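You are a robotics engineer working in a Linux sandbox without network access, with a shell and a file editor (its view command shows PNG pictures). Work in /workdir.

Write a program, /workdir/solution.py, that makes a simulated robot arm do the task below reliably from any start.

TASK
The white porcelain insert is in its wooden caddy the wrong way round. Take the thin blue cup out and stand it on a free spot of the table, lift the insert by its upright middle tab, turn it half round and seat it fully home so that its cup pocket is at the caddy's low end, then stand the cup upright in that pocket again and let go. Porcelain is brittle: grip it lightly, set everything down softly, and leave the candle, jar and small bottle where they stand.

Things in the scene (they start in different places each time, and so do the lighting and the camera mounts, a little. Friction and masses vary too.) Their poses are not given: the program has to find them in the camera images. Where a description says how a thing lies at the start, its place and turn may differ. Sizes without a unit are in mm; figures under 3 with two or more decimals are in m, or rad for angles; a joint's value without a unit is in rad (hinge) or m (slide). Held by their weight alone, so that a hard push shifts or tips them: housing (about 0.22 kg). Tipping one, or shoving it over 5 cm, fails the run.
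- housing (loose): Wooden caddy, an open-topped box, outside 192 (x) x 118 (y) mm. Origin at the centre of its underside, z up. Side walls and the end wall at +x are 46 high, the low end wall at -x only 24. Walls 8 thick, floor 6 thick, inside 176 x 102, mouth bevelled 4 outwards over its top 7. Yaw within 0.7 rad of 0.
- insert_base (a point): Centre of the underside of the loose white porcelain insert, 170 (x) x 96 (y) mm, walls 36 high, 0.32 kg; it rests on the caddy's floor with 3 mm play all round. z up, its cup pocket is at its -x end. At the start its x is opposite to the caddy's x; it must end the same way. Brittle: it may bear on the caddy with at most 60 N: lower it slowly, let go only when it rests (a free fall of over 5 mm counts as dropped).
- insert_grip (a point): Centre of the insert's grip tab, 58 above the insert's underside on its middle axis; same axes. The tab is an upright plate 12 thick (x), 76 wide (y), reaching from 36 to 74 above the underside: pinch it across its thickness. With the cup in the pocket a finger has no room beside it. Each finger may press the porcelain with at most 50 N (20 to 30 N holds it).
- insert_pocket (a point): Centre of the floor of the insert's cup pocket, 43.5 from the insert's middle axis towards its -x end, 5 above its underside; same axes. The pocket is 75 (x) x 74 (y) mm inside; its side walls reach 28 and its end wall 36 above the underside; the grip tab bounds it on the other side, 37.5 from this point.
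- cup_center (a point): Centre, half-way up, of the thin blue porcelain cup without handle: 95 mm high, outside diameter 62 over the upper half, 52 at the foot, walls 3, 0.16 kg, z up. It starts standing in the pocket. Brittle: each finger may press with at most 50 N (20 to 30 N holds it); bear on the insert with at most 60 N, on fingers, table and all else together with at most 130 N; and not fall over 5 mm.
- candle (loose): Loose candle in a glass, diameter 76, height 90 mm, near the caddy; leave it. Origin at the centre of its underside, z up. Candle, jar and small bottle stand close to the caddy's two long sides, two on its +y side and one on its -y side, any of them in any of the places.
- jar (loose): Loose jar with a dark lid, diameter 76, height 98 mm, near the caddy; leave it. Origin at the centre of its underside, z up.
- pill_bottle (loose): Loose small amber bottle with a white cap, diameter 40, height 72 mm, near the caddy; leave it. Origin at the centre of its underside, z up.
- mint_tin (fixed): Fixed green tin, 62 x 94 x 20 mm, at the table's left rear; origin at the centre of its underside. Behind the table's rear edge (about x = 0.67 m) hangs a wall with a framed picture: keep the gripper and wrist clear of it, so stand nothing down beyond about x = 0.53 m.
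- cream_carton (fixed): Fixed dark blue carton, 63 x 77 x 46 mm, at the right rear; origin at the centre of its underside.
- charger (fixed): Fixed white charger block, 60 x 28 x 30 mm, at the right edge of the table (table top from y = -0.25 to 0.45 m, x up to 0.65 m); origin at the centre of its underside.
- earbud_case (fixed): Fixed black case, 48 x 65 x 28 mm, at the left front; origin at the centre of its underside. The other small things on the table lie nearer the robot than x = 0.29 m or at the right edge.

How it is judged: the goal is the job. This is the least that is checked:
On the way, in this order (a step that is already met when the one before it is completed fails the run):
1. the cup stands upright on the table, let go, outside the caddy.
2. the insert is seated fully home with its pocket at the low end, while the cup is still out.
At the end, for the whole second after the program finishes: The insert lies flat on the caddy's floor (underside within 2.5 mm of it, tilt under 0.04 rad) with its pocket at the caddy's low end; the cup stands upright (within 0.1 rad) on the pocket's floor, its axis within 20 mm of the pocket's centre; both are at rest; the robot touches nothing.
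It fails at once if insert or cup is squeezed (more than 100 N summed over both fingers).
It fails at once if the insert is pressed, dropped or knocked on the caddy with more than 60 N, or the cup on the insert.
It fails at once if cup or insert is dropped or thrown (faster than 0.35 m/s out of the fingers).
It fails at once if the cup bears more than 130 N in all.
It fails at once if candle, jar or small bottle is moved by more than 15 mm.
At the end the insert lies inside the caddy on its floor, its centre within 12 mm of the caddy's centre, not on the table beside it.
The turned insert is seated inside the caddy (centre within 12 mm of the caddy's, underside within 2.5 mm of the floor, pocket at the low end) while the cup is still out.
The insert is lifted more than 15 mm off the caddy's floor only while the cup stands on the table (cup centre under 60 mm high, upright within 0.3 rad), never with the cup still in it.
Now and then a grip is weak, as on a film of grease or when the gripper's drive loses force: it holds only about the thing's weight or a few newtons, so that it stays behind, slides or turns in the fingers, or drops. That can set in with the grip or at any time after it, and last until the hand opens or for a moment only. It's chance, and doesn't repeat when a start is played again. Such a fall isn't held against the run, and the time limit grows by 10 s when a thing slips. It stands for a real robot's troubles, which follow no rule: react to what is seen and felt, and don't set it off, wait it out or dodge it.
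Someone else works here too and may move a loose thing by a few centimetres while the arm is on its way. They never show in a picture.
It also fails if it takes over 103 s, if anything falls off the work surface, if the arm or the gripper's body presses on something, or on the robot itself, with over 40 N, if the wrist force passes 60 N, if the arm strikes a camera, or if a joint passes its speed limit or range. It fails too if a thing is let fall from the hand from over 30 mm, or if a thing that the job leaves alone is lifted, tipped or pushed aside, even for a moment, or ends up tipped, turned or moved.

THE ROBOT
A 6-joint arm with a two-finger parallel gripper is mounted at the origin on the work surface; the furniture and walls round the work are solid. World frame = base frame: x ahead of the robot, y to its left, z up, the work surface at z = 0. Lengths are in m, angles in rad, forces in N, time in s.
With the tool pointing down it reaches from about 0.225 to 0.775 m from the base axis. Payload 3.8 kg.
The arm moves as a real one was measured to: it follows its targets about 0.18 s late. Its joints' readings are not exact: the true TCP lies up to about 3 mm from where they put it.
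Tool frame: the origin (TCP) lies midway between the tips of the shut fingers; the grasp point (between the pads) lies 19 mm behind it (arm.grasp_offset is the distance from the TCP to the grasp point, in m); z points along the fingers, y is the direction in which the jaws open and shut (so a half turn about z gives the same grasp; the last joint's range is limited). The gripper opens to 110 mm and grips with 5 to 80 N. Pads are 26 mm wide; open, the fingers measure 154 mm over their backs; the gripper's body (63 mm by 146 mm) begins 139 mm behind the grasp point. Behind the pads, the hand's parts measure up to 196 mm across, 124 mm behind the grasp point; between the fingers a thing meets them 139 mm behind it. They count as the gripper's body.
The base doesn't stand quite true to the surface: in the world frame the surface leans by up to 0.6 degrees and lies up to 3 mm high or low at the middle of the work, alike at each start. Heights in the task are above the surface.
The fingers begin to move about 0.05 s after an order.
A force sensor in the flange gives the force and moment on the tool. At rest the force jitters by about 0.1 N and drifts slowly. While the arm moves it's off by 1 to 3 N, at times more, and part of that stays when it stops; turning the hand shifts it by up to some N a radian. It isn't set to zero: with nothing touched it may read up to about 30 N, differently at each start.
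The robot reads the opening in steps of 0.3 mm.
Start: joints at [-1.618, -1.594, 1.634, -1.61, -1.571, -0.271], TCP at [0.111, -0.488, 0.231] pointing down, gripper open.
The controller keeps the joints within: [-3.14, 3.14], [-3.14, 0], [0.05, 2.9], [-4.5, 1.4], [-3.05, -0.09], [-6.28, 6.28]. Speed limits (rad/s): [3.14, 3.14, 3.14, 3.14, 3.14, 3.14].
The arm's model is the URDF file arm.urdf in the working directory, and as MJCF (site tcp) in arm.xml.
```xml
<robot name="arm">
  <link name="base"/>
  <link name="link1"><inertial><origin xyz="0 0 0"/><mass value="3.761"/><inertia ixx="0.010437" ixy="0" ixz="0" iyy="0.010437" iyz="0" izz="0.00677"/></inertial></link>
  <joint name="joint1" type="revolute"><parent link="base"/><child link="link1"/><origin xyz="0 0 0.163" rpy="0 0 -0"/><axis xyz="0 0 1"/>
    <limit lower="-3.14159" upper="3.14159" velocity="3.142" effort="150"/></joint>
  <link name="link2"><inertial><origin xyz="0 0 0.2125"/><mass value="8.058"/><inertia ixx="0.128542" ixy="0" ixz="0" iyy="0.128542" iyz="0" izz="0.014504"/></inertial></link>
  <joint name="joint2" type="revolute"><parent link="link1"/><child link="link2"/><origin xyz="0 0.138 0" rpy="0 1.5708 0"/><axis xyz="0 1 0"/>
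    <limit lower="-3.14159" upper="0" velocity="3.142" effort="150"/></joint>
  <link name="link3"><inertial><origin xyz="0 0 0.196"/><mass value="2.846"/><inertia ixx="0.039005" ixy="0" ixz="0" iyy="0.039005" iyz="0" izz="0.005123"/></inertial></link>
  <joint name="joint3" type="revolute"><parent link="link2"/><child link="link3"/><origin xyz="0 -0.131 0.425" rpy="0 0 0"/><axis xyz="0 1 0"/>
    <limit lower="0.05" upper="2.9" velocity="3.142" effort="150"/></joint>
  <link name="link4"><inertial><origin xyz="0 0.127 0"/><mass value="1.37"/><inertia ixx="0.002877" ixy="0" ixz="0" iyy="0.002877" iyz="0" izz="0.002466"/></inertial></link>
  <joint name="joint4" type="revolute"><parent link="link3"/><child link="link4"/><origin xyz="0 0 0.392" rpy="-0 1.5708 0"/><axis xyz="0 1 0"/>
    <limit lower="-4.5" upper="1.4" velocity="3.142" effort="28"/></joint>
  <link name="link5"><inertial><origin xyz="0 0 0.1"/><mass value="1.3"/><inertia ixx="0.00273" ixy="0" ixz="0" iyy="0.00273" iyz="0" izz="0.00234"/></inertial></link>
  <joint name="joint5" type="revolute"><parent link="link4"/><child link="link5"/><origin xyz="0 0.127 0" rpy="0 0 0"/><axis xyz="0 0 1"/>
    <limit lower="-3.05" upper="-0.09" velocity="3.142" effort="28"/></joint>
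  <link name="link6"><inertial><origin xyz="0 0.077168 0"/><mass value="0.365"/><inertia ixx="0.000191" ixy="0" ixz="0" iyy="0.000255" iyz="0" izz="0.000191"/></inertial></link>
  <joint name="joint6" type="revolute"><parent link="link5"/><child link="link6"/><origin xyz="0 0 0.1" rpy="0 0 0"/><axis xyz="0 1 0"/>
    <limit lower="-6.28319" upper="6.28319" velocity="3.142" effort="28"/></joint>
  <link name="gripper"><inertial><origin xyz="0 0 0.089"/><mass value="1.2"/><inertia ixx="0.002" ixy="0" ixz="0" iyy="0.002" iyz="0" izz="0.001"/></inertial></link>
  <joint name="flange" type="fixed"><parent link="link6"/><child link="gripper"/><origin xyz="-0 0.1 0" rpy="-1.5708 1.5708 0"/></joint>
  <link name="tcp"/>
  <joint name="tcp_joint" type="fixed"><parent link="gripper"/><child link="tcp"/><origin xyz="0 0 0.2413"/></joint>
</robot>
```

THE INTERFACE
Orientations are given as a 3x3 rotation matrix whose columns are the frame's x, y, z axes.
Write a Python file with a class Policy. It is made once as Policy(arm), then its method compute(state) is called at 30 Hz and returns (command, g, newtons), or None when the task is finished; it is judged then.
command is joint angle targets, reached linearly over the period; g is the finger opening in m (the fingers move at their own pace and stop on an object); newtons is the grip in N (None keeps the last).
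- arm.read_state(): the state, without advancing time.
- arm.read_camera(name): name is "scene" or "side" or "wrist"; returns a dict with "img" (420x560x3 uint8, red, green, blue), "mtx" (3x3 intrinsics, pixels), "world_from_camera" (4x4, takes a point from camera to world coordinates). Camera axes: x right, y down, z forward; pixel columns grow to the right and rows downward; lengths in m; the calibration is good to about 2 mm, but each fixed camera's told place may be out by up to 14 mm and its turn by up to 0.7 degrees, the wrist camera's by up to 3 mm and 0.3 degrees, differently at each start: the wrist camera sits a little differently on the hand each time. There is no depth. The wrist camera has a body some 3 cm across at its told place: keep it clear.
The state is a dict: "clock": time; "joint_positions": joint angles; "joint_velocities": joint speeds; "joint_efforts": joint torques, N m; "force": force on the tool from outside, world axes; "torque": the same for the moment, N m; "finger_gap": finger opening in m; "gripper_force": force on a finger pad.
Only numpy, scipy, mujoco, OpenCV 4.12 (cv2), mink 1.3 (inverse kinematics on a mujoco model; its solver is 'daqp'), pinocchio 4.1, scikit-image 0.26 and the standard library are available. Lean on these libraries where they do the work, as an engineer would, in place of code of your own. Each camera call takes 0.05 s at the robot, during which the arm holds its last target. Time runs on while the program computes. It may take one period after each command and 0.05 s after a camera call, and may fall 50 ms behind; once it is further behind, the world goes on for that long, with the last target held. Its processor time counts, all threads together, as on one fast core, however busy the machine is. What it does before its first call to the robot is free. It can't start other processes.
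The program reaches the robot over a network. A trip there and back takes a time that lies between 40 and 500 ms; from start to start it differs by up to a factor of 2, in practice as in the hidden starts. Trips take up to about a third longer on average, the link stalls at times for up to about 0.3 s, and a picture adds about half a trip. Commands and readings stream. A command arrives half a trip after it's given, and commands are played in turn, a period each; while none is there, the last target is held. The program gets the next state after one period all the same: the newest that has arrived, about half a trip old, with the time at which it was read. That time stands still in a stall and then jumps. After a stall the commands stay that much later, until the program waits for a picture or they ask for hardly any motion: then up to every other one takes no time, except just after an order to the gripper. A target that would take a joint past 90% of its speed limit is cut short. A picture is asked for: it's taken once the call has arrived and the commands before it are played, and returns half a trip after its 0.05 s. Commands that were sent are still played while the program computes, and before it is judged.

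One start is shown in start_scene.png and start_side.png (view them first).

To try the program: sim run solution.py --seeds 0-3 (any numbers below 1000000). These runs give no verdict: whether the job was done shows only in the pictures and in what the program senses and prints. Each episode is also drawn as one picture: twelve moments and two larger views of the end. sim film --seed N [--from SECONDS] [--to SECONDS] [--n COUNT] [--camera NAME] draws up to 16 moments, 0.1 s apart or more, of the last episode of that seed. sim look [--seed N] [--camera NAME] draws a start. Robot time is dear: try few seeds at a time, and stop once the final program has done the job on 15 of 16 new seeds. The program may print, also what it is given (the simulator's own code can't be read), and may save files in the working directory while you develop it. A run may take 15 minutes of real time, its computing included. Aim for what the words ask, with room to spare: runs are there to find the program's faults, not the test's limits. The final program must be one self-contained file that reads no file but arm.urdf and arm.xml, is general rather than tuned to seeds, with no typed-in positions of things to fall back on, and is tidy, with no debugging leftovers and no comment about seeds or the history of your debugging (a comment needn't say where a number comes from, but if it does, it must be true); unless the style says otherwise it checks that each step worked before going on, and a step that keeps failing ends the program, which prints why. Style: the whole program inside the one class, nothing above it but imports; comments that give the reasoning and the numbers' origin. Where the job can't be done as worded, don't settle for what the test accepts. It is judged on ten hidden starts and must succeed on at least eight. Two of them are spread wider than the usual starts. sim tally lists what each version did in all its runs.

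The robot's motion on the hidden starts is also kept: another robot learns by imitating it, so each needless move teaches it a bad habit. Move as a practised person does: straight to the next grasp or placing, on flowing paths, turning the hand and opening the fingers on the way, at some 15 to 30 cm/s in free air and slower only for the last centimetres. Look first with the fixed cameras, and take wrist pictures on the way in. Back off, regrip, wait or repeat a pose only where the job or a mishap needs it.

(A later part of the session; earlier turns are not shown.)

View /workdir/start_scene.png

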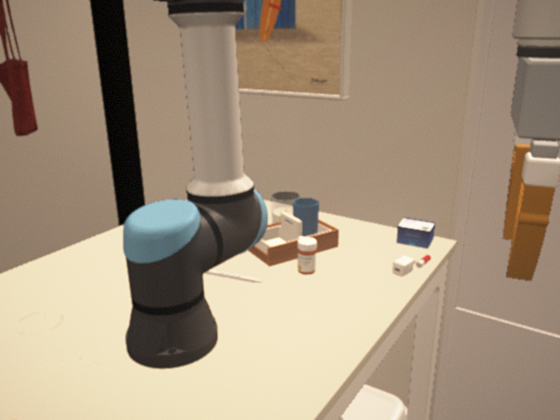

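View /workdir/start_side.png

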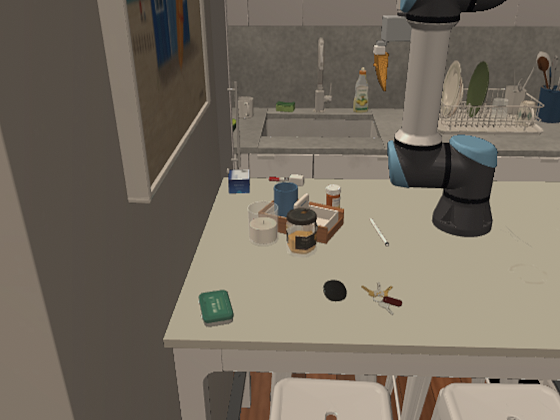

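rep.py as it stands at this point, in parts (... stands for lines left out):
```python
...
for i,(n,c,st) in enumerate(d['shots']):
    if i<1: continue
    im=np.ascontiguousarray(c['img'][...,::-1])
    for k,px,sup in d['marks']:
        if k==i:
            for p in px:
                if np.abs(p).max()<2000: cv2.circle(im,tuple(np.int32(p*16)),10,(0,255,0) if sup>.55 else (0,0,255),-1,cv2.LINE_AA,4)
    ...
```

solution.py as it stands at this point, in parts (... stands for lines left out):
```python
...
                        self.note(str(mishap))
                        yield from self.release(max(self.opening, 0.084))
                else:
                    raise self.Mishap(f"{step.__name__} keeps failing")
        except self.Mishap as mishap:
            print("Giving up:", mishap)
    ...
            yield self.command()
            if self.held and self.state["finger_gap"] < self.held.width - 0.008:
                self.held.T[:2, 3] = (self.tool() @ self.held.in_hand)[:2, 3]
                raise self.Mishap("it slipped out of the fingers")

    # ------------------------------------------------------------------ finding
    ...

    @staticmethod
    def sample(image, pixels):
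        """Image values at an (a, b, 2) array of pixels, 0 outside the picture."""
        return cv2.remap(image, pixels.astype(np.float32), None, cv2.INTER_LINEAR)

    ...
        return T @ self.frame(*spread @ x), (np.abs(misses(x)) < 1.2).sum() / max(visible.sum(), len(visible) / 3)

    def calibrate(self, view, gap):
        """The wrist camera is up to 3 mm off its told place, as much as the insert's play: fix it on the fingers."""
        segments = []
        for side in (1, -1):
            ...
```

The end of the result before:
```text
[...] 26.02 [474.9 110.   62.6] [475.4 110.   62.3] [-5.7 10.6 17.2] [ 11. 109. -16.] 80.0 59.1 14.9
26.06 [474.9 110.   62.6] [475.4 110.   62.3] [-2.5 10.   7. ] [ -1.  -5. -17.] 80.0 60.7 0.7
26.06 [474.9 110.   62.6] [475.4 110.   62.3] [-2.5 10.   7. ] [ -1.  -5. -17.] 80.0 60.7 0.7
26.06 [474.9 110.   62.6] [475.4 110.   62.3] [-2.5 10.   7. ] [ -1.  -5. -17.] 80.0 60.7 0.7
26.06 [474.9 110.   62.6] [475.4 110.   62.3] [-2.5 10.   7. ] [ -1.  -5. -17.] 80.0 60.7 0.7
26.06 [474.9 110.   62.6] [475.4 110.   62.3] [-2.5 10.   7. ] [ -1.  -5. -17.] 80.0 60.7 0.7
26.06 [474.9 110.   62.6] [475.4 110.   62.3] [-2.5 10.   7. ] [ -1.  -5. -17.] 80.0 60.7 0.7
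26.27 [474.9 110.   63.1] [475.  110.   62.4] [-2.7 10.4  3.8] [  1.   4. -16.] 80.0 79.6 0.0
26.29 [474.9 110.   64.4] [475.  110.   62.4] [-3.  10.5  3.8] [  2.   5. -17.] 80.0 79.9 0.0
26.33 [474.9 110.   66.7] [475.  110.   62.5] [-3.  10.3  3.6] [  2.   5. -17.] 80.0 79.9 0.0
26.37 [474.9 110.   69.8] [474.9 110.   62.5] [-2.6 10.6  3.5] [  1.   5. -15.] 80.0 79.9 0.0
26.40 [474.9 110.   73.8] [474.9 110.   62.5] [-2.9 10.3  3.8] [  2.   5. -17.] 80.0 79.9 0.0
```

```bash
cd /workdir; cat > solution.py <<'E'
import cv2
import mink
import mujoco
import numpy as np
from collections import Counter, deque
from scipy.optimize import least_squares
from scipy.spatial.transform import Rotation
from types import SimpleNamespace


class Policy:
    """Stand the cup on the table, turn the insert half round in its caddy, and stand the cup back in its pocket.

    A fixed camera gives the caddy's rough place. Everything finer comes from laying the things' known outlines on
    the edges in wrist pictures, taken on the way in to each grasp and each placing. Every set-down ends on touch.
    The job is a generator that yields one command a period. Things' poses are 4x4 matrices; the hand's pose is
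    (x, y, z, yaw, pitch, roll), pointing straight down at zero pitch and roll, its camera towards the robot at
    zero yaw.
    """

    DT = 1 / 30

    # Sizes from the task's description.
    FLOOR = 0.006  # the caddy's floor
    POCKET, POCKET_FLOOR = 0.0435, 0.005
    CUP_HALF, CUP_RADIUS = 0.0475, 0.0308  # the radius is a little under 31 mm because the cup is faceted
    CUP_RINGS = ((0.026, -CUP_HALF), (CUP_RADIUS, 0.0), (CUP_RADIUS, CUP_HALF))
    WALL = 0.65  # the table's rear edge, 2 cm short of the wall

    # Measured in wrist pictures: the width of the insert's rim, and a finger's back as (distance from its pad, z in
    # the tool frame). FINGER_HULL wraps a finger and its carriage with a margin, to blank them out of a picture.
    RIM = 0.003
    FINGER_BACK = ((0.0043, -0.004), (0.0081, -0.01), (0.0133, -0.02), (0.0181, -0.03), (0.0223, -0.04),
                   (0.0262, -0.05), (0.0295, -0.06))
    FINGER_HULL = ((-0.001, 0.001), (0.004, 0.001), (0.015, -0.02), (0.024, -0.04), (0.04, -0.075), (0.046, -0.1),
                   (0.046, -0.17), (-0.001, -0.17))

    # The empty fingertips travel 2 cm above the tallest thing (the cup in its pocket, 106 mm). A carried thing's
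    # underside travels 35 mm above the jar (98 mm), about as far as it can slide in the fingers and still be held.
    CLEAR, CARRY = 0.126, 0.133
    # Speeds in m/s. A touch is felt some 0.4 s after it was commanded and pressing on adds about 11 N per mm (both
    # measured), so creeping keeps a set-down near 20 N.
    FAST, BRISK, NEAR, CREEP = 0.28, 0.18, 0.06, 0.0045
    GRIP = 20  # the low end of what the task says holds the porcelain
    SURE = 0.55  # share of an outline that must lie on edges; true fits measured 0.7 to 1

    class Mishap(Exception):
        """A thing is not where it was thought to be: look for it and go on from there."""

        def __init__(self, thing, reason):
            super().__init__(f"the {thing.name} {reason}")
            self.thing = thing

    class Failure(Exception):
        """The job can't go on."""

    def __init__(self, arm):
        cv2.setNumThreads(1)
        self.arm = arm
        model = mujoco.MjModel.from_xml_path("arm.xml")
        self.commanded, self.measured = mink.Configuration(model), mink.Configuration(model)
        self.task = mink.FrameTask("tcp", "site", position_cost=1.0, orientation_cost=0.3)
        self.limits = [mink.ConfigurationLimit(model)]
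        self.opening, self.held, self.calibrated = 0.11, None, False
        self.history = deque(maxlen=15)
        # width: the gap that the fingers read on the thing (measured; the pads give a little). opening: the gap to
        # approach with. slack, slips: the ways it can shift between the pads, in its own frame, in which the jaws
        # close along the cup's y and the insert's x.
        self.cup = SimpleNamespace(
            name="cup", outline=self.cup_outline, material="blue", width=0.0595, opening=0.082, depth_bias=None,
            grasp_pose=self.cup_grasp, find=self.find_cup, slack=[0.005, 0.001, 0.01, 0, 0.05, 0],
            slips=self.grid(self.span(0.021, 0.003), [0], np.arange(-0.044, 0.03, 0.004), [0], self.span(0.5, 0.1), [0]))
        self.insert = SimpleNamespace(
            name="insert", outline=self.insert_outline, material="white", width=0.0115, opening=0.04, depth_bias=None,
            grasp_pose=self.insert_grasp, find=self.find_insert, slack=[0.001, 0.005, 0.01, 0.005, 0, 0.05],
            slips=self.grid([0], self.span(0.02, 0.002), np.arange(-0.036, 0.02, 0.003), [0], [0], self.span(0.3, 0.05)))
        # The table in 5 mm cells, and which of them have been seen bare.
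        self.cells = self.grid(0.2 + 0.005 * np.arange(90), -0.25 + 0.005 * np.arange(140), [0]).reshape(90, 140, 3)
        self.bare = np.zeros((90, 140), bool)
        self.commands = self.job()

    def compute(self, state):
        self.state = state
        self.history.append(state)
        return next(self.commands, None)

    # ------------------------------------------------------------------ the job

    def job(self):
        try:
            yield from self.survey()
            tries = Counter()
            while step := self.next_step():
                tries[step] += 1
                if tries[step] > 4:
                    raise self.Failure(f"{step.__name__} keeps failing")
                try:
                    yield from step()
                except self.Mishap as mishap:
                    print(f"{self.state['clock']:.1f} s: {mishap}")
                    yield from self.look_for(mishap.thing)
        except self.Failure as failure:
            print(f"Stopped at {self.state['clock']:.1f} s: {failure}")

    def next_step(self):
        """Choose from how things are known to lie, so that a step is repeated or skipped as a mishap left them."""
        insert = np.linalg.inv(self.seat()) @ self.insert.T
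        cup = np.linalg.inv(self.pocket()) @ self.cup.T
        upright = self.tilt_of(self.cup.T) < 0.1
        home = (np.linalg.norm(insert[:2, 3]) < 0.008 and insert[2, 3] < 0.0025 and self.tilt_of(insert) < 0.04
                and abs(self.yaw_of(insert)) < 0.1)
        if not upright or not (home or self.cup_is_out()):
            return self.cup_to_table
        if not home:
            return self.turn_insert
        if np.linalg.norm(cup[:2, 3]) > 0.015 or cup[2, 3] > 0.006:
            return self.cup_to_pocket
        return None

    def seat(self):
        return self.caddy @ self.frame(z=self.FLOOR)

    def pocket(self):
        return self.insert.T @ self.frame(-self.POCKET, 0, self.POCKET_FLOOR + self.CUP_HALF)

    def cup_is_out(self):
        x, y, z = self.apply(np.linalg.inv(self.caddy), self.cup.T[:3, 3])
        return (abs(x) > 0.11 or abs(y) > 0.075) and z < self.CUP_HALF + 0.008

    def survey(self):
        """Find the caddy roughly from afar, then exactly in a wide wrist picture on the way to the cup."""
        self.commanded.update(self.state["joint_positions"])
        self.pose = self.pose_of(self.tool(), 0)
        self.told_mount = np.linalg.inv(self.tool()) @ self.arm.read_camera("wrist")["world_from_camera"]
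        self.mount = self.told_mount
        # The side camera comes first: at the start the arm stands between the scene camera and the caddy.
        for camera in ("side", "scene"):
            view = self.develop(self.arm.read_camera(camera))
            self.map_table(view)
            x, y, yaw = self.spot_caddy(view)
            yield from self.move((np.array([min(x, 0.55) + 0.01, y - 0.06, 0.22, yaw / 2, 0, 0]), 0.3))
            view = self.look()
            self.map_table(view)
            # This fit also sets the table's height, which the task leaves open by some millimetres.
            caddy, support = self.fit_caddy(view, self.frame(x, y), 0.09, 0.84, 0.004)
            if support > self.SURE:
                self.caddy = caddy
                self.insert.T = self.seat() @ self.frame(yaw=np.pi)
                self.cup.T = self.pocket()
                return
        raise self.Failure("the caddy was not found")

    def cup_to_table(self):
        yield from self.pick(self.cup)
        spot, level = self.free_spot(), self.caddy[2, 3]
        # A toppled cup is held askew, so standing it up leans the hand: lean it sideways, away from the caddy.
        lean = self.pose_of(np.linalg.inv(self.cup.in_hand), 0)[4]
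        yaw = self.pose[3] if abs(lean) < 0.25 else np.sign(lean * (spot[1] - self.caddy[1, 3])) * np.pi / 2
        target = self.frame(*spot, level + self.CUP_HALF, yaw)
        if abs(lean) > 1.15:  # the wrist would near the table: first lay the cup where it can be held at a slant
            yaw = -yaw
            target = self.frame(*spot, level + self.CUP_RADIUS, yaw, -np.sign(lean) * np.pi / 2)
        yield from self.carry(target, yaw, self.CARRY + self.CUP_HALF, 0.045, 0.05)
        yield from self.set_down(lambda view: target, 0.003)  # the table's lean of 0.6 degrees is 2 mm at the spot

    def turn_insert(self):
        yield from self.pick(self.insert)
        yaw = self.pose[3] - self.insert_turn()
        # The corners are cut only slightly, as the turning insert sweeps over its neighbours. It stops to look
        # 3 cm above the caddy's walls, where the nearer of them still shows beside it.
        yield from self.carry(self.seat(), yaw, self.CARRY, 0.07, 0.02)

        def locate(view):
            self.hide(view, self.insert.T, self.grid([-0.086, 0.086], [-0.049, 0.049], [0, 0.036]))
            self.follow_caddy(view)
            return self.seat()

        yield from self.set_down(locate, 0.0015)

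    def cup_to_pocket(self):
        yield from self.pick(self.cup)
        yaw = self.yaw_of(self.caddy)  # jaws across the caddy, since no finger fits between cup and tab

        def locate(view=None):
            if view:
                self.hide(view, self.cup.T, self.cup_points())
                self.follow_caddy(view)
            return self.frame(*self.pocket()[:3, 3], yaw)

        # It stops to look 2 cm above the tab, so it can still follow a caddy that has been moved.
        yield from self.carry(locate(), yaw, self.CARRY + self.CUP_HALF, 0.09, 0.05)
        yield from self.set_down(locate, 0.002)
        yield from self.move((self.at_height(self.CLEAR + 0.02), self.BRISK))
        view = self.look()
        if not self.find_cup(view):
            raise self.Mishap(self.cup, "is not seen in the pocket")

    def look_for(self, thing):
        """After a mishap, find a thing in any pose: from above where it was last, then from higher up."""
        self.held = None
        last = thing.T[:2, 3]
        for (x, y), z in ((last, 0.2), (last - (0.06, 0), 0.32), (self.caddy[:2, 3] - (0.03, 0), 0.4)):
            yaw = self.yaw_of(self.caddy)
            yaw += np.clip(self.pose[3] - yaw, -np.pi / 2, np.pi / 2)
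            yield from self.reach(np.array([np.clip(x, 0.3, 0.55), y, z, yaw, 0, 0]), 0.11)
            view = self.look()
            if thing.find(view, anyhow=True):
                return
        raise self.Failure(f"the {thing.name} was lost and can't be found")

    # ------------------------------------------------------------------ grasping and placing

    def cup_grasp(self, yaw=None):
        """Pads on the cup's straight upper half, 25 mm below its rim. Turns the cup's frame to suit the jaws."""
        centre, axis, tilt = self.cup.T[:3, 3], self.cup.T[:3, 2], self.tilt_of(self.cup.T)
        if tilt < 0.1:
            yaw, tilt, lean = self.upright_cup_yaw() if yaw is None else yaw, 0.0, 0.0
        else:
            heading = np.arctan2(axis[1], axis[0])
            yaw = (yaw or 0.0) + self.wrap(heading - (yaw or 0.0), np.pi)
            tilt *= np.cos(heading - yaw)
            lean = np.clip(tilt, -0.52, 0.52)
            if centre[0] + 0.42 * np.sin(lean) * np.cos(yaw) + 0.06 > self.WALL:  # hand and wrist: 42 cm by 12 cm
                lean = 0.0
        self.cup.T = self.frame(*centre, yaw, tilt)
        pads = self.apply(self.cup.T, np.array([0, 0, self.CUP_HALF - 0.025]))
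        return np.r_[pads - self.arm.grasp_offset * self.frame(yaw=yaw, pitch=lean)[:3, 2], yaw, lean, 0]

    def upright_cup_yaw(self):
        yaw = self.yaw_of(self.caddy)
        if not self.cup_is_out():
            # Jaws across the caddy. Up to 0.3 rad off that, they clear the tab and keep the wide hand off the wall.
            return yaw - np.clip(yaw, -0.3, 0.3)
        # On the table: most of the way to the turn needed next, unless something stands where a finger would go.
        wanted = yaw + np.clip(self.pose[3] - yaw, -0.5, 0.5)
        fingers = self.grid(self.span(0.015, 0.005), [-0.065, -0.055, -0.045, 0.045, 0.055, 0.065], [0])

        def cost(angle):
            under = self.apply(self.frame(*self.cup.T[:3, 3], angle), fingers)
            i, j = np.clip(np.int32(np.round((under - self.cells[0, 0])[:, :2] / 0.005)), 0, (89, 139)).T
            return abs(angle - wanted) - 10 * self.bare[i, j].mean()

        return min(np.clip(wanted + self.span(1.6, 0.2), -np.pi / 2, np.pi / 2), key=cost)

    def insert_turn(self):
        """How far the insert is turned from home; a half turn always counts as positive."""
        return self.wrap(self.yaw_of(self.insert.T) - self.yaw_of(self.caddy) - 0.5) + 0.5

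    def insert_grasp(self, yaw=None):
        """Fingertips at the foot of the tab, the hand turned so that its camera will swing by on the robot's side."""
        if yaw is None:
            yaw = self.yaw_of(self.caddy) + self.insert_turn() - np.copysign(np.pi / 2, self.insert_turn())
        across = np.copysign(np.pi / 2, self.wrap(yaw - self.yaw_of(self.insert.T)))
        return self.pose_of(self.insert.T @ self.matrix((0, 0, 0.037, across, 0, 0)), yaw)

    def pick(self, thing):
        pose = thing.grasp_pose()
        for _ in range(3):
            yield from self.reach(self.backed_off(pose, max(0.068, self.CLEAR - pose[2])), thing.opening)
            if not thing.find(self.look()):
                raise self.Mishap(thing, "is not where it was")
            expected, pose = pose, thing.grasp_pose(pose[3])
            if np.linalg.norm(pose[:3] - expected[:3]) < 0.015:  # else it was moved and a finger hid part of it
                break
        # Line up in the first 18 mm, which is above the thing.
        start, height = self.pose, self.pose[2] - pose[2]
        for command in self.move((self.backed_off(pose, height - 0.018), self.BRISK),
                                 (self.backed_off(pose, 0.012), self.BRISK), (pose, self.NEAR), blend=0.012):
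            yield command
            if np.linalg.norm(self.felt()) > 10:
                self.pose = self.pose_of(self.tool(), pose[3])
                yield from self.move((start, self.BRISK))
                raise self.Mishap(thing, "was not reached: the fingers met something")
        yield from self.close(thing)

    def close(self, thing):
        # Closing softly also gives the lagging arm time to arrive; the picture fills the wait for the grip's report.
        for self.opening in np.linspace(self.opening, thing.width, 9):
            yield self.command()
        self.opening = 0.0
        yield from self.wait(0.1)
        view = self.look()
        if abs(self.state["finger_gap"] - thing.width) > 0.005:
            yield from self.release(thing)
            raise self.Mishap(thing, "is not between the fingers")
        self.held = thing
        thing.in_hand = np.linalg.inv(self.matrix(self.pose)) @ thing.T
        self.check_hold(view)

    def check_hold(self, view):
        """Measure how the thing sits between the fingers, since it may have slid or turned there."""
        thing = self.held
        material, expected = getattr(view, thing.material), view.tool @ thing.in_hand
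        seen, support = self.fit(view, expected, thing.outline, material, thing.slack)
        if support < 0.72:
            slipped = self.search(view, expected, thing.outline, material, thing.slips, 2)
            seen, support = max((seen, support), self.fit(view, slipped, thing.outline, material, thing.slack),
                                key=lambda found: found[1])
        if support > self.SURE:
            slip = np.linalg.inv(expected) @ seen
            # Depth from apparent size is a millimetre or two off. At the first grasp the true height is known.
            if thing.depth_bias is None:
                thing.depth_bias = np.clip(slip[2, 3], -0.003, 0.003)
            slip[2, 3] -= thing.depth_bias
            if self.tilt_of(slip) < 0.025:  # within the fit's own scatter
                slip[:3, :3] = np.eye(3)
            thing.in_hand = thing.in_hand @ slip
        thing.T = view.tool @ thing.in_hand

    def carry(self, target, yaw, height, short, blend):
        """Lift the held thing to a height, take it over the target and bring it down to short of it, in one move."""
        thing = self.held
        for _ in range(3):
            source, start = thing.T, self.pose
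            goal = self.pose_of(target @ np.linalg.inv(thing.in_hand), yaw)
            over = self.raised(goal, height - target[2, 3])
            for command in self.move((self.raised(start, height - source[2, 3]), self.FAST), (over, 0.24),
                                     (self.raised(goal, short), self.FAST), blend=blend):
                yield command
                # While it is still above where it stood, a failing grip is best met by putting it back. Later the
                # nearest safe place is the target.
                weak = all(state["gripper_force"] < 0.75 * self.GRIP for state in list(self.history)[-2:])
                if weak and np.linalg.norm((self.pose - start) * (1, 1, 0, 0.1, 0.1, 0.1)) < 0.004:
                    break
            else:
                return
            print(f"{self.state['clock']:.1f} s: weak grip on the {thing.name}, gripping again")
            yield from self.wait(0.15)
            yield from self.set_down(lambda view: source, 0.002)
            yield from self.move((start, self.NEAR))
            thing.T = source
            yield from self.close(thing)
        raise self.Failure(f"the grip on the {thing.name} stays weak")

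    def set_down(self, locate, doubt):
        """Lower the held thing onto the pose that locate(view) gives, its height in doubt by so much, and let go
        once it rests."""
        thing = self.held
        for _ in range(3):
            start, view = self.pose, self.look()
            self.check_hold(view)
            target = locate(view)
            if thing.T[2, 3] < target[2, 3] + 0.0015:  # it has stayed on its support, or slid down onto it
                break
            touched = yield from self.lower(target, doubt)
            thing.T = self.matrix(self.pose) @ thing.in_hand
            if touched and thing.T[2, 3] < target[2, 3] + doubt + 0.001:
                break
            # The touch came early or not at all. Either the thing slid in the fingers and does rest, or it snagged.
            yield from self.wait(0.15)
            self.check_hold(self.look())
            if abs(thing.T[2, 3] - target[2, 3]) < doubt + 0.001:
                break
            print(f"{self.state['clock']:.1f} s: the {thing.name} did not come to rest, trying again")
            yield from self.move((start, self.BRISK))
        else:
            raise self.Failure(f"the {thing.name} does not come to rest")
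        yield from self.release(thing)

    def lower(self, target, doubt):
        """Line up, descend, and creep through the doubtful last millimetres. Returns whether it touched."""
        goal = self.pose_of(target @ np.linalg.inv(self.held.in_hand), self.pose[3])
        height = self.pose[2] - goal[2]
        stages = ((height - 0.012, self.BRISK), (doubt + 0.012, 0.12), (doubt + 0.001, 0.04), (doubt, 0.015),
                  (-doubt - 0.005, self.CREEP))
        legs = [(self.raised(goal, rise), speed) for rise, speed in stages if rise <= stages[0][0] or rise < 0]
        for command in self.move(*legs, blend=0.006):
            yield command
            z = self.tool()[2, 3]
            if self.felt()[2] > (3.5 if z < goal[2] + doubt + 0.001 else 7):  # the sensor errs by 3 N at speed
                self.pose = self.at_height(z)  # take back what was commanded beyond the touch
                return True
        return False

    def release(self, thing):
        self.held, self.opening = None, thing.opening
        for _ in range(45):
            yield self.command()
            if self.state["finger_gap"] > thing.width + 0.006:
                return
        raise self.Failure("the fingers do not open")

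    def felt(self):
        """The force that has newly come on the hand; the sensor has no fixed zero."""
        forces = np.array([state["force"] for state in self.history])
        return forces[-2:].mean(0) - np.median(forces[:8], axis=0)

    def check_grip(self):
        thing = self.held
        if thing and self.state["finger_gap"] < thing.width - 0.008:
            thing.T = self.tool() @ thing.in_hand
            raise self.Mishap(thing, "slipped out of the fingers")

    # ------------------------------------------------------------------ motion

    def tool(self):
        self.measured.update(self.state["joint_positions"])
        return self.measured.get_transform_frame_to_world("tcp", "site").as_matrix()

    def command(self):
        self.task.set_target(mink.SE3.from_matrix(self.matrix(self.pose)))
        for _ in range(2):
            velocity = mink.solve_ik(self.commanded, [self.task], self.DT, "daqp", damping=1e-6, limits=self.limits)
            self.commanded.integrate_inplace(velocity, self.DT)
        return self.commanded.q.copy(), float(self.opening), self.GRIP

    def wait(self, seconds):
        for _ in range(round(seconds / self.DT)):
            yield self.command()

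    def move(self, *legs, blend=0.04):
        for self.pose in self.plan(legs, blend):
            yield self.command()
            self.check_grip()

    def reach(self, pose, opening):
        """Take the empty hand up, over and to a pose, setting the fingers once they are above everything."""
        def set_fingers():
            self.opening += np.clip(opening - self.opening, -0.006, 0.006)

        rise = [(self.at_height(self.CLEAR + 0.02), self.FAST)] if self.pose[2] < self.CLEAR - 0.01 else []
        for command in self.move(*rise, (pose, self.FAST)):
            yield command
            if self.tool()[2, 3] > self.CLEAR - 0.02:
                set_fingers()
        while abs(opening - self.opening) > 1e-6:
            set_fingers()
            yield self.command()

    def plan(self, legs, blend):
        """One pose a period along (pose, speed) legs, with the corners rounded over the blend distance."""
        weight = np.array([1, 1, 1, 0.12, 0.12, 0.12])  # a radian counts as 12 cm, which keeps turns under 2.5 rad/s
        corners = np.array([self.pose] + [pose for pose, _ in legs]) * weight
        lengths = np.linalg.norm(np.diff(corners, axis=0), axis=1) + 1e-9
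        points, caps, start = [corners[:1]], [[0.0]], corners[0]
        for i, (_, speed) in enumerate(legs):
            corner, last = corners[i + 1], i == len(legs) - 1
            cut = 0 if last else min(blend, lengths[i] / 2, lengths[i + 1] / 2)
            end = corner + (corners[i] - corner) * cut / lengths[i]
            n = int(np.linalg.norm(end - start) / 0.0005) + 2
            points.append(np.linspace(start, end, n + 1)[1:])
            caps.append(np.full(n, speed))
            if not last:
                start = corner + (corners[i + 2] - corner) * cut / lengths[i + 1]
                u = np.linspace(0, 1, 21)[1:, None]
                points.append((1 - u) ** 2 * end + 2 * u * (1 - u) * corner + u ** 2 * start)
                bend = np.linalg.norm(end + start - 2 * corner) / (cut + 1e-9) ** 2
                caps.append(np.minimum(np.linspace(speed, legs[i + 1][1], 20), np.sqrt(1.5 / (bend + 1e-9))))
        points, v = np.vstack(points), np.concatenate(caps)
        s = np.r_[0, np.cumsum(np.linalg.norm(np.diff(points, axis=0), axis=1))]
        v[-1] = 0
        gain = 2 * 0.8 * s  # the squared speed may change no faster than 0.8 m/s^2 allows, forwards and backwards
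        v = np.sqrt(np.minimum(np.minimum.accumulate(v ** 2 - gain) + gain,
                               np.minimum.accumulate((v ** 2 + gain)[::-1])[::-1] - gain).clip(1e-6))
        t = np.r_[0, np.cumsum(2 * np.diff(s) / (v[1:] + v[:-1]))]
        ticks = np.arange(1, t[-1] / self.DT + 1) * self.DT
        return np.column_stack([np.interp(ticks, t, column) for column in points.T]) / weight

    def matrix(self, pose):
        return self.frame(*pose) @ np.diag([1.0, -1, -1, 1])

    def pose_of(self, T, yaw):
        """The hand pose for a tool matrix, with its yaw counted nearest to the given one."""
        angles = Rotation.from_matrix(T[:3, :3] * (1, -1, -1)).as_euler("ZYX")
        return np.r_[T[:3, 3], yaw + self.wrap(angles[0] - yaw), angles[1:]]

    def at_height(self, z):
        return self.raised(self.pose, z - self.pose[2])

    @staticmethod
    def raised(pose, rise):
        return pose + (0, 0, rise, 0, 0, 0)

    def backed_off(self, pose, rise):
        """A pose moved back along the fingers until it is so much higher."""
        axis = self.frame(*pose)[:3, 2]
        return np.r_[pose[:3] + axis * rise / axis[2], pose[3:]]

    # ------------------------------------------------------------------ finding things

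    def look(self):
        shot = self.arm.read_camera("wrist")
        self.state = self.arm.read_state()
        self.check_grip()
        view = self.develop(shot, self.state["finger_gap"])
        if not self.calibrated and self.opening > 0.08:
            self.calibrate(view, self.state["finger_gap"])
        return view

    def spot_caddy(self, view):
        """The caddy's rough (x, y, yaw) in a fixed camera: wood along its walls, and blue in, not above, the pocket."""
        walls = np.array([(x, y, z) for x, y in [*self.grid(self.span(0.09, 0.03), [-0.055, 0.055]),
                                                 *self.grid([-0.092, 0.092], self.span(0.03, 0.03))]
                          for z in ((0.008, 0.02) if x < -0.091 else (0.012, 0.04))])
        cup = self.grid(self.POCKET + self.span(0.02, 0.02), [0.0], [0.07, 0.095])
        wood, blue = (cv2.GaussianBlur(np.clip(tone / 0.35, 0, 1), (0, 0), 2) for tone in (view.tone, -view.tone))
        places, yaws = self.cells[20:-6:2, 10:-16:2].reshape(-1, 3), self.span(0.7, 0.1)

        def share(image, points, yaw):
            turned = self.apply(self.frame(yaw=yaw), points)
            return self.sample(image, self.project(view, places[:, None] + turned)).mean(1)

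        scores = np.array([share(wood, walls, yaw) + 0.4 * share(blue, cup, yaw)
                           - 0.1 * share(blue, cup + (0, 0, 0.06), yaw) for yaw in yaws])
        i, j = np.unravel_index(scores.argmax(), scores.shape)
        return *places[j, :2], yaws[i]

    def fit_caddy(self, view, T, reach, turn, height):
        shifts = self.span(reach, 0.006)
        offsets = self.grid(shifts, shifts, [0], self.span(turn, 0.07), [0], [0])
        T = self.search(view, T, self.caddy_outline, view.warm, offsets, 4)
        return self.fit(view, T, self.caddy_outline, view.warm, [0.01, 0.01, height, 0.1, 0, 0])

    def follow_caddy(self, view):
        """Update the caddy's pose, and that of the insert lying in it, in case somebody has moved it."""
        caddy, support = self.fit_caddy(view, self.caddy, 0.054, 0.28, 0)
        if support > self.SURE:
            if self.held is not self.insert:
                self.insert.T = caddy @ np.linalg.inv(self.caddy) @ self.insert.T
            self.caddy = caddy

    def find_insert(self, view, anyhow=False):
        """Update the insert's pose. Its outline is the same either way round; which way it lies is known because
        it can't have turned far from how it was last held or seen."""
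        self.follow_caddy(view)
        seated = self.seat() @ self.frame(yaw=np.pi * round(self.insert_turn() / np.pi))
        found = [self.fit(view, seated, self.insert_outline, view.white, [0.003, 0.003, 0, 0.03, 0, 0], (5, 3, 2))]
        if found[0][1] < 0.85:  # a seated insert's outline matches almost wholly
            starts = [self.insert.T]
            if anyhow:
                shifts = self.span(0.048, 0.008)
                offsets = self.grid(shifts, shifts, [0], self.span(0.64, 0.08), self.span(0.2, 0.2), self.span(0.3, 0.3))
                lying = [self.frame(*self.insert.T[:2, 3], z, self.yaw_of(self.insert.T)) for z in (0.008, 0.03, 0.05)]
                starts = [self.search(view, T, self.insert_outline, view.white, offsets, 3) for T in lying]
            for T in starts:
                T, support = self.fit(view, T, self.insert_outline, view.white, [0.01, 0.01, 0.015, 0.1, 0.15, 0.15],
                                      (10, 6, 4, 2))
                found.append((T, support - 0.1))  # more freedom must earn its keep
        T, support = max(found, key=lambda candidate: candidate[1])
        if support > self.SURE:
            self.insert.T = T
        return support > self.SURE

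    def find_cup(self, view, anyhow=False):
        """Update the cup's pose: near where it was, or anyhow and anywhere that the picture shows blue."""
        def best_of(T, reach, turns, slack):
            shifts = self.span(reach, 0.004)
            offsets = self.grid(shifts, shifts, [0], *turns, [0])
            T = self.search(view, T, self.cup_outline, view.blue, offsets, 4)
            return self.fit(view, T, self.cup_outline, view.blue, slack, (8, 4, 2) if slack[4] == 0 else (10, 6, 4, 2))

        level, tilt = self.caddy[2, 3], self.tilt_of(self.cup.T)
        standing, loose = [0.01, 0.01, 0, 0, 0, 0], [0.01, 0.01, 0.01, 0, 0.2, 0.2]
        if anyhow:
            found, round_about = [], np.linspace(0, 2 * np.pi, 16, endpoint=False)
            _, _, blobs, middles = cv2.connectedComponentsWithStats(np.uint8(view.blue * view.clear > 0.3))
            for i in [i for i in 1 + np.argsort(-blobs[1:, 4])[:2] if blobs[i, 4] > 500]:
                ray = view.T[:3, :3] @ np.linalg.solve(view.K, np.r_[middles[i], 1])
                # Standing on the table or in the insert, leaning, and lying on the table or on the caddy.
                for z, pitch in ((self.CUP_HALF, 0), (self.FLOOR + self.POCKET_FLOOR + self.CUP_HALF, 0), (0.065, 0.45),
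                                 (0.065, 1.0), (self.CUP_RADIUS, np.pi / 2), (0.075, np.pi / 2)):
                    T = self.frame(*view.T[:3, 3] + ray * (level + z - view.T[2, 3]) / ray[2])
                    if pitch == 0:
                        found.append(best_of(T, 0.04, ([0], [0]), standing))
                    else:  # both ways round, since only its taper tells foot from mouth
                        for half in np.split(round_about, 2):
                            pose, support = best_of(T, 0.028, (half, [pitch]), loose)
                            found.append((pose, support - 0.08))  # more freedom must earn its keep
        elif tilt < 0.1:
            found = [best_of(self.frame(*self.cup.T[:3, 3]), 0.06, ([0], [0]), standing)]
        else:
            heading = np.arctan2(*self.cup.T[1::-1, 2])
            found = [best_of(self.frame(*self.cup.T[:3, 3]), 0.04, (heading + self.span(0.4, 0.2), [tilt]), loose)]
        T, support = max(found, key=lambda candidate: candidate[1], default=(None, 0))
        if support > self.SURE:
            self.cup.T = T
            if not self.cup_is_out():
                self.follow_caddy(view)
            self.hide(view, T, self.cup_points())
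            self.map_table(view)
        return support > self.SURE

    def map_table(self, view):
        """Mark the cells that show smooth, table-coloured and unhidden. A tall thing also blocks what lies behind it."""
        smooth = cv2.GaussianBlur(view.img, (0, 0), 1)
        rough = cv2.morphologyEx(smooth, cv2.MORPH_GRADIENT, np.ones((7, 7))).max(2)
        bare = (rough < 0.045) & (np.abs(view.tone) < 0.12) & (np.abs(smooth[..., 1] - 1) < 0.25)
        pixels = self.project(view, self.cells)
        seen = self.sample(cv2.erode(view.clear, np.ones((11, 11))), pixels) > 0.99
        self.bare[seen] = self.sample(np.float32(bare), pixels)[seen] > 0.5

    def free_spot(self):
        """The nearest spot with room for cup and open fingers (6 cm), and if possible 2 cm to spare."""
        room = cv2.distanceTransform(np.pad(np.uint8(self.bare), 1), cv2.DIST_L2, 5)[1:-1, 1:-1] * 0.005
        cost = np.linalg.norm((self.cells - self.caddy[:3, 3])[..., :2], axis=2) + 8 * np.maximum(0.08 - room, 0)
        # The task puts flat clutter at x < 0.29 and forbids standing things beyond x = 0.53.
        cost[(room < 0.05) | (self.cells[..., 0] < 0.33) | (self.cells[..., 0] > 0.5)] = np.inf
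        if np.isinf(cost.min()):
            raise self.Failure("there is no free spot for the cup")
        return self.cells[np.unravel_index(cost.argmin(), cost.shape)][:2]

    # ------------------------------------------------------------------ pictures

    def develop(self, shot, gap=None):
        """Score a picture's pixels by material. gap is the finger opening, for a wrist picture."""
        view = SimpleNamespace(K=np.array(shot["mtx"]), T=np.array(shot["world_from_camera"]))
        img = shot["img"].astype(np.float32) + 4  # the offset steadies the colour of near-black pixels
        view.clear = np.ones(img.shape[:2], np.float32)
        if gap is not None:
            view.tool = view.T @ np.linalg.inv(self.told_mount)
            view.T = view.tool @ self.mount
            for side in (1, -1):
                self.hide(view, view.tool, np.array([(x, side * (gap / 2 + y), z) for x in (-0.0145, 0.0145)
                                                     for y, z in self.FINGER_HULL]))
        # Light and tint vary, so colours are taken relative to the bare table, which fills most of the work area.
        area = self.project(view, self.cells[::4, ::4])
        seen = self.sample(view.clear, area) > 0.99
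        img /= np.median(self.sample(img, area)[seen] if seen.sum() > 20 else img[::8, ::8].reshape(-1, 3), axis=0)
        view.img = img
        # Measured: about +0.75 on wood and fingers, -0.7 on the cup, within 0.15 of 0 on the insert. The scores are
        # soft because a smudge on the lens pales the colours.
        view.tone = cv2.log(img[..., 0] / img[..., 2])
        view.warm = np.clip((view.tone - 0.1) / 0.3, 0, 1)
        cold = np.clip((-view.tone - 0.15) / 0.25, 0, 1)
        view.white = (1 - view.warm) * (1 - cold) * img[..., 1]
        view.blue = cold * (0.4 + img[..., 1])  # weighted by brightness, so the cup's rim stands out from its body
        return view

    def hide(self, view, T, points):
        """Blank a convex body out of the picture."""
        cv2.fillConvexPoly(view.clear, cv2.convexHull(np.int32(self.project(view, self.apply(T, points)))), 0)

    def calibrate(self, view, gap):
        """The wrist camera is up to 3 mm off its told place, as much as the insert's play: fix it on the fingers."""
        back = [(-0.013, y, z) for y, z in self.FINGER_BACK]
        edges = list(zip(back[1:], back)) + [((-0.013, 0, 0), (0.013, 0, 0)), ((0.013, 0, 0), (0.013, 0, -0.07))]
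        segments = [[(x, side * (gap / 2 + y), z) for x, y, z in edge[::-side]] for side in (1, -1) for edge in edges]
        fingers = self.outline(self.apply(np.linalg.inv(self.mount), np.array(segments)), 0.002)
        unmasked = SimpleNamespace(**{**vars(view), "clear": np.ones_like(view.clear)})
        T, support = self.fit(unmasked, view.T, lambda eye: fingers, view.warm, [0.002] * 3 + [0.004] * 3)
        if support > self.SURE:
            self.mount = self.mount @ np.linalg.inv(T) @ view.T
            view.T, self.calibrated = view.tool @ self.mount, True

    def search(self, view, T, outline, material, offsets, blur):
        """Of the offsets (x, y, z, yaw, pitch, roll) from T, the pose that best lays an outline on material's edges."""
        soft = cv2.GaussianBlur(material, (0, 0), blur)
        slope = cv2.merge([cv2.Sobel(soft, -1, *d) * view.clear for d in ((1, 0), (0, 1))]) * (blur / 3.2)  # step = 1
        turns, which = np.unique(offsets[:, 3:], axis=0, return_inverse=True)
        scores = np.empty(len(offsets))
        for i, turn in enumerate(turns):
            turned = T @ self.frame(0, 0, 0, *turn)
            points, _, normals = (part[::3] for part in self.trace(view, turned, outline))
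            shifts = offsets[which == i, :3] @ T[:3, :3].T
            pixels = self.project(view, self.apply(turned, points) + shifts[:, None])
            scores[which == i] = np.clip(-(self.sample(slope, pixels) * normals).sum(-1), -0.1, 0.5).mean(1)
        return T @ self.frame(*offsets[scores.argmax()])

    def fit(self, view, T, outline, material, slack, reaches=(8, 4, 2)):
        """Refine the pose T on the picture's edges, looking ever fewer pixels to either side of the outline.

        slack is the expected spread of (x, y, z, yaw, pitch, roll) in T's frame, 0 to hold. Returns the pose and
        the share of the unhidden outline that lies on an edge.
        """
        spread = np.diag(slack)[:, np.array(slack) > 0]
        x = np.zeros(spread.shape[1])
        for reach in reaches:
            points, pixels, normals = self.trace(view, T @ self.frame(*spread @ x), outline)
            steps = self.span(reach + 2, 0.5)
            lines = pixels[:, None] + normals[:, None] * steps[:, None]
            colour, inside = self.sample(view.img, lines), self.sample(material, lines)
            visible = self.sample(view.clear, lines).min(1) > 0.99
            # A step in colour places an edge finely, but counts only where the material ends.
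            step = np.linalg.norm(colour[:, 4:-2] - colour[:, 2:-4], axis=2)
            strength = step * np.clip((inside[:, :-6] - inside[:, 6:]) / 0.3, 0, 1)
            steps, rows = steps[3:-3], np.arange(len(points))
            best = (np.sqrt(strength) * np.exp(-0.5 * (steps / reach) ** 2)).argmax(1)
            around = np.clip(best[:, None] + np.arange(-2, 3), 0, len(steps) - 1)
            weight = step[rows[:, None], around] ** 3 + 1e-9
            shift = (weight * steps[around]).sum(1) / weight.sum(1)
            found = visible & (strength[rows, best] > 0.06)
            if found.sum() < 12:
                return T, 0.0
            points, normals = points[found], normals[found]
            edges = pixels[found] + normals * shift[found, None]

            def misses(x):
                return ((self.project(view, self.apply(T @ self.frame(*spread @ x), points)) - edges) * normals).sum(1)

            def residuals(x):
                # Clutter gives false edges, so they get a Cauchy loss, while the prior stays quadratic.
                miss, scale = misses(x), reach / 4
                return np.r_[np.sign(miss) * scale * np.sqrt(np.log1p((miss / scale) ** 2)), 0.7 * x]

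            x = least_squares(residuals, x, method="lm", xtol=1e-2, ftol=1e-3, max_nfev=40).x
        return T @ self.frame(*spread @ x), (np.abs(misses(x)) < 1.2).sum() / max(visible.sum(), len(visible) / 3)

    def trace(self, view, T, outline):
        """An outline's points, with their pixels and outward normals in the picture."""
        points, tangents = outline(self.apply(np.linalg.inv(T), view.T[:3, 3]))
        pixels = self.project(view, self.apply(T, points))
        along = self.project(view, self.apply(T, points + 1e-3 * tangents)) - pixels
        return points, pixels, np.c_[-along[:, 1], along[:, 0]] / (np.linalg.norm(along, axis=1)[:, None] + 1e-9)

    @staticmethod
    def project(view, points):
        rays = (points - view.T[:3, 3]) @ (view.K @ view.T[:3, :3].T).T
        return rays[..., :2] / np.maximum(rays[..., 2:], 1e-3)

    @staticmethod
    def sample(image, pixels):
        """Image values at an (a, b, 2) array of pixels, 0 outside the picture."""
        return cv2.remap(image, pixels.astype(np.float32), None, cv2.INTER_LINEAR)

    # ------------------------------------------------------------------ outlines
    # An outline is (points, tangents) in the thing's own frame, running anticlockwise round the material as the
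    # camera sees it. eye is the camera's place in that frame.

    def caddy_outline(self, eye):
        """The silhouette of the caddy's box, with the top edge at the low end dropped to that wall's height."""
        segments = self.silhouette(self.grid([-0.096, 0.096], [-0.059, 0.059], [0, 0.046]), eye)
        segments[(segments[..., 0] < 0).all(1) & (segments[..., 2] > 0).all(1), :, 2] = 0.024
        return self.outline(segments, 0.003)

    def cup_points(self):
        turn = np.linspace(0, 2 * np.pi, 48, endpoint=False)
        return np.vstack([np.c_[r * np.cos(turn), r * np.sin(turn), np.full(48, z)] for r, z in self.CUP_RINGS])

    def cup_outline(self, eye):
        """The cup's silhouette and, to fix its distance and tilt, the bright rim where that lies over the body."""
        points = self.cup_points()
        segments = self.silhouette(points, eye)
        if eye[2] > 2 * self.CUP_HALF:
            rim = np.stack([points[-48:], np.roll(points[-48:], -1, 0)], 1)
            segments = np.vstack([segments, rim[rim[:, 0, :2] @ eye[:2] > self.CUP_RADIUS ** 2]])
        return self.outline(segments, 0.004)

    def insert_outline(self, eye):
        """Both edges of the insert's rim, which is lit from above and brighter than what lies on either side."""
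        def loop(x, y):
            corners = np.array([(x, -y, 0.036), (x, y, 0.036), (-x, y, 0.036), (-x, -y, 0.036)])
            return np.stack([corners, np.roll(corners, -1, 0)], 1)

        # An inner edge shows only against its wall's shaded inside, so the eye must be well to that side of it.
        inner = [(b, a) for a, b in loop(0.085 - self.RIM, 0.048 - self.RIM)
                 if np.cross(b - a, eye - a)[2] > 0.02 * np.linalg.norm(b - a)]
        points, tangents = self.outline(np.array([*loop(0.085, 0.048), *inner]), 0.004)
        sight = points + (eye - points) * (np.linspace(0, 0.038, 12) / (eye[2] - 0.036))[:, None, None]
        behind_tab = ((np.abs(sight[..., 0]) < 0.008) & (np.abs(sight[..., 1]) < 0.04)).any(0)
        return points[~behind_tab], tangents[~behind_tab]

    @staticmethod
    def silhouette(points, eye):
        """The segments that bound a convex body as the eye sees it."""
        ahead = -eye / np.linalg.norm(eye)
        right = np.cross(ahead, np.eye(3)[np.argmin(np.abs(ahead))])
        rays = points - eye
        flat = np.c_[rays @ right, rays @ np.cross(right, ahead)] / (rays @ ahead)[:, None]
        corners = points[cv2.convexHull(np.float32(flat), returnPoints=False)[:, 0]]
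        return np.stack([corners, np.roll(corners, -1, 0)], 1)

    @staticmethod
    def outline(segments, spacing):
        runs = segments[:, 1] - segments[:, 0]
        lengths = np.linalg.norm(runs, axis=1)
        ends = np.cumsum(lengths)
        s = np.arange(spacing / 2, ends[-1], spacing)
        i = np.searchsorted(ends, s)
        tangents = runs[i] / lengths[i, None]
        return segments[i, 1] - tangents * (ends[i] - s)[:, None], tangents

    # ------------------------------------------------------------------ geometry

    @staticmethod
    def frame(x=0.0, y=0.0, z=0.0, yaw=0.0, pitch=0.0, roll=0.0):
        T = np.eye(4)
        T[:3, :3] = Rotation.from_euler("ZYX", [yaw, pitch, roll]).as_matrix()
        T[:3, 3] = x, y, z
        return T

    @staticmethod
    def apply(T, points):
        return points @ T[:3, :3].T + T[:3, 3]

    @staticmethod
    def yaw_of(T):
        return np.arctan2(T[1, 0], T[0, 0])

    @staticmethod
    def tilt_of(T):
        return np.arccos(np.clip(T[2, 2], -1, 1))

    @staticmethod
    def wrap(angle, period=2 * np.pi):
        return (angle + period / 2) % period - period / 2

    @staticmethod
    def grid(*axes):
        return np.stack(np.meshgrid(*axes, indexing="ij"), -1).reshape(-1, len(axes))

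    @staticmethod
    def span(reach, step):
        n = round(reach / step)
        return np.arange(-n, n + 1) * step
E
cat > mkdev.py <<'E'
import sys
# usage: mkdev.py out [inject]  ; inject = list of (carry index, ticks after its start) at which the fingers let go
out=sys.argv[1] if len(sys.argv)>1 else 'dev.py'; inj=sys.argv[2] if len(sys.argv)>2 else '[]'
s=open('solution.py').read()
s+='''

import pickle, time
Base=Policy
class Policy(Base):
    INJ=%s
    def __init__(self, arm):
        outer=self; self.shots=[]; self.log=[]; self.marks=[]; self.events=[]; self.nc=-1; self.tick=0
        class A:
            grasp_offset=arm.grasp_offset
            def read_state(s): return arm.read_state()
            def read_camera(s,n):
                c=arm.read_camera(n); outer.shots.append((n,c,arm.read_state())); return c
        Base.__init__(self,A()); np.set_printoptions(precision=1,suppress=True,linewidth=200)
    def six(self,T): return np.r_[T[:3,3]*1000,np.degrees(Rotation.from_matrix(T[:3,:3]).as_euler('ZYX'))]
    def note(self,name,*a):
        o=[]
        for x in a:
            if isinstance(x,np.ndarray) and x.shape==(4,4): o.append(str(self.six(x)))
            elif isinstance(x,np.ndarray): o.append(str(x*1000))
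            else: o.append('%%.2f'%%x)
        self.events.append('%%.2f #%%d %%s %%s'%%(self.state['clock'],len(self.shots)-1,name,' '.join(o)))
    def fit(self,view,T,outline,*a,**k):
        r=Base.fit(self,view,T,outline,*a,**k); self.sup=r[1]; self.best=max(getattr(self,'best',0),r[1])
        self.marks.append((len(self.shots)-1,self.trace(view,r[0],outline)[1],r[1],outline.__name__)); return r
    def fit_caddy(self,*a):
        r=Base.fit_caddy(self,*a); self.note('caddy',*r); return r
    def spot_caddy(self,v):
        r=Base.spot_caddy(self,v); self.note('side',self.frame(r[0],r[1],0,r[2])); return r
    def calibrate(self,*a):
        Base.calibrate(self,*a); self.note('mount',np.linalg.inv(self.told_mount)@self.mount,self.sup)
    def find_cup(self,v,**k):
        n=len(self.marks); r=Base.find_cup(self,v,**k); self.note('cup',self.cup.T,max([m[2] for m in self.marks[n:] if 'cup' in m[3]]+[0])); return r
    def find_insert(self,v,**k):
        n=len(self.marks); r=Base.find_insert(self,v,**k); self.note('insert',self.insert.T,max([m[2] for m in self.marks[n:] if 'ins' in m[3]]+[0])); return r
    def check_hold(self,v):
        b=self.held.in_hand; self.best=0; Base.check_hold(self,v); self.note('hold',np.linalg.inv(b)@self.held.in_hand,self.best,(self.held.depth_bias or 0)*1000)
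    def free_spot(self):
        r=Base.free_spot(self); room=cv2.distanceTransform(np.pad(np.uint8(self.bare),1),cv2.DIST_L2,5)[1:-1,1:-1]*5
        self.note('spot',r,room[round((r[0]-.2)/.005),round((r[1]+.25)/.005)]); self.free=self.bare.copy(); return r
    def lower(self,target,doubt):
        r=yield from Base.lower(self,target,doubt)
        self.note('touch',r,((self.matrix(self.pose)@self.held.in_hand)[2,3]-target[2,3])*1000); return r
    def carry(self,*a):
        self.nc+=1; self.tick=0
        yield from Base.carry(self,*a)
    def compute(self,state):
        try: r=Base.compute(self,state)
        except Exception:
            import traceback; print(traceback.format_exc()); r=None
        self.tick+=1
        for c,t,n in self.INJ:
            if r is not None and self.held and c==self.nc and t<=self.tick<t+n: r=(r[0],self.held.width+.004,r[2])
        if r is not None: self.log.append((state,self.pose.copy(),r[1],self.tool()[:3,3]))
        if r is None:
            try: self.note('final cup in caddy',np.linalg.inv(self.caddy)@self.cup.T); self.note('final insert in caddy',np.linalg.inv(self.caddy)@self.insert.T)
            except Exception: pass
            n='data/r_%%d.pkl'%%int(time.time()*1000)
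            pickle.dump(dict(shots=self.shots,log=self.log,marks=self.marks,events=self.events,free=getattr(self,'free',None)),open(n,'wb')); print(n)
        return r
'''%inj
open(out,'w').write(s)
E
python - <<'E'
s=open('rep.py').read()
s=s.replace("    for k,px,sup in d['marks']:\n","    best={}\n    for m in d['marks']:\n        if m[0]==i and m[2]>=best.get(m[3],(0,0,0))[2]: best[m[3]]=m\n    for k,px,sup,_ in best.values():\n").replace('<10][::3]','<15][::3]')
open('rep.py','w').write(s)
E
mv data/r_* old/; python mkdev.py; sim run dev.py --seeds 5; sim run dev.py --seeds 10; python rep.py 0; python rep.py 1
```

```text
seed 5: ran (27.47 s, 0.46 s of it while the program computed)
  peaks (forces smoothed over 0.04 s; joint_speed as a share of its limit): {'wrist_N': 15.83, 'joint_speed': 0.63}
  printed:
    data/r_1799215143509.pkl
seed 5 drawn, picture: /workdir/pics/film_15_5.png
1 run
seed 10: ran (26.57 s, 0.45 s of it while the program computed)
  peaks (forces smoothed over 0.04 s; joint_speed as a share of its limit): {'wrist_N': 13.21, 'joint_speed': 0.63}
  printed:
    data/r_1799215178981.pkl
seed 10 drawn, picture: /workdir/pics/film_16_10.png
1 run
data/r_1799215143509.pkl
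0.00 #1 side [440.   80.    0.  -22.9   0.    0. ]
3.32 #2 mount [-0.7  1.2 -0.7 -0.1 -0.  -0. ] 1.00
3.32 #2 caddy [433.5  70.4  -0.2 -16.8   0.    0. ] 0.93
4.58 #3 caddy [433.7  70.6  -0.2 -16.9   0.    0. ] 0.90
4.58 #3 cup [477.   52.2  58.3   0.    0.    0. ] 0.88
5.95 #4 hold [-0.9 -0.2  0.   0.   0.   0. ] 0.83 1.44
5.95 #4 spot [ 455. -140.] 80.91
8.06 #5 hold [-0.1 -0.1  0.   0.   0.   0. ] 0.84 1.44
9.33 #5 touch 1.00 1.34
11.47 #6 caddy [433.8  70.9  -0.2 -16.9   0.    0. ] 0.98
11.47 #6 insert [432.9  71.1   5.8 162.6   0.    0. ] 1.00
12.85 #7 hold [ 0.  -0.2  0.  -0.   0.   0. ] 1.00 -0.05
16.00 #8 hold [ 0.1 -0.2 -0.6 -0.   0.   0. ] 0.99 -0.05
16.00 #8 caddy [433.8  70.4  -0.2 -16.9   0.    0. ] 0.97
17.50 #8 touch 1.00 -0.21
19.64 #9 cup [ 456.2 -140.1   48.6    0.     0.     0. ] 0.88
20.98 #10 hold [-0.7 -0.1 -0.4  0.   0.   0. ] 0.83 1.44
23.23 #11 hold [-0.1 -0.   0.3  0.   0.   0. ] 0.83 1.44
23.23 #11 caddy [434.3  70.8  -0.2 -16.8   0.    0. ] 1.00
24.80 #11 touch 1.00 0.79
26.02 #12 caddy [434.3  70.9  -0.2 -16.8   0.    0. ] 1.00
26.02 #12 cup [393.7  83.2  58.8   0.    0.    0. ] 0.86
26.02 #12 final cup in caddy [-42.4   0.   59.1  16.8   0.    0. ]
26.02 #12 final insert in caddy [-0.   0.   5.8 -0.   0.   0. ]
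weak [9.5]
data/r_1799215178981.pkl
0.00 #1 side [470.  100.    0.  -22.9   0.    0. ]
3.38 #2 mount [ 1.9 -2.4 -1.9  0.1  0.  -0. ] 1.00
3.38 #2 caddy [470.7  71.2   0.1 -27.8   0.    0. ] 0.94
4.47 #3 caddy [470.7  71.4   0.1 -27.8   0.    0. ] 0.90
4.47 #3 cup [508.5  46.6  58.6   0.    0.    0. ] 0.88
5.92 #4 hold [-0.6 -0.   0.   0.   0.   0. ] 0.79 0.93
5.92 #4 spot [ 455. -110.] 79.91
7.92 #5 hold [ 0.  -0.  -0.1  0.   0.   0. ] 0.78 0.93
9.22 #5 touch 1.00 1.09
11.22 #6 caddy [471.1  71.8   0.1 -27.8   0.    0. ] 0.98
11.22 #6 insert [470.9  71.2   6.1 152.6   0.    0. ] 1.00
12.54 #7 hold [-0.1 -0.2  0.   0.   0.   0. ] 1.00 -0.79
15.68 #8 hold [ 0.1 -0.2 -0.7  0.   0.   0. ] 0.99 -0.79
15.68 #8 caddy [470.9  71.4   0.1 -27.8   0.    0. ] 0.96
17.18 #8 touch 1.00 -0.31
19.20 #9 cup [ 455.9 -110.4   48.7    0.     0.     0. ] 0.92
20.49 #10 hold [-1.  -0.1  0.1  0.   0.   0. ] 0.81 0.93
22.55 #11 hold [-0.1 -0.1  0.3  0.   0.   0. ] 0.85 0.93
22.55 #11 caddy [471.5  71.6   0.1 -27.7   0.    0. ] 1.00
24.05 #11 touch 1.00 1.05
25.15 #12 caddy [471.5  71.7   0.1 -27.8   0.    0. ] 1.00
25.15 #12 cup [434.   91.5  59.3   0.    0.    0. ] 0.89
25.15 #12 final cup in caddy [-42.3   0.1  59.2  27.8   0.    0. ]
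25.15 #12 final insert in caddy [0.  0.  5.7 0.  0.  0. ]
weak [9.4]
```

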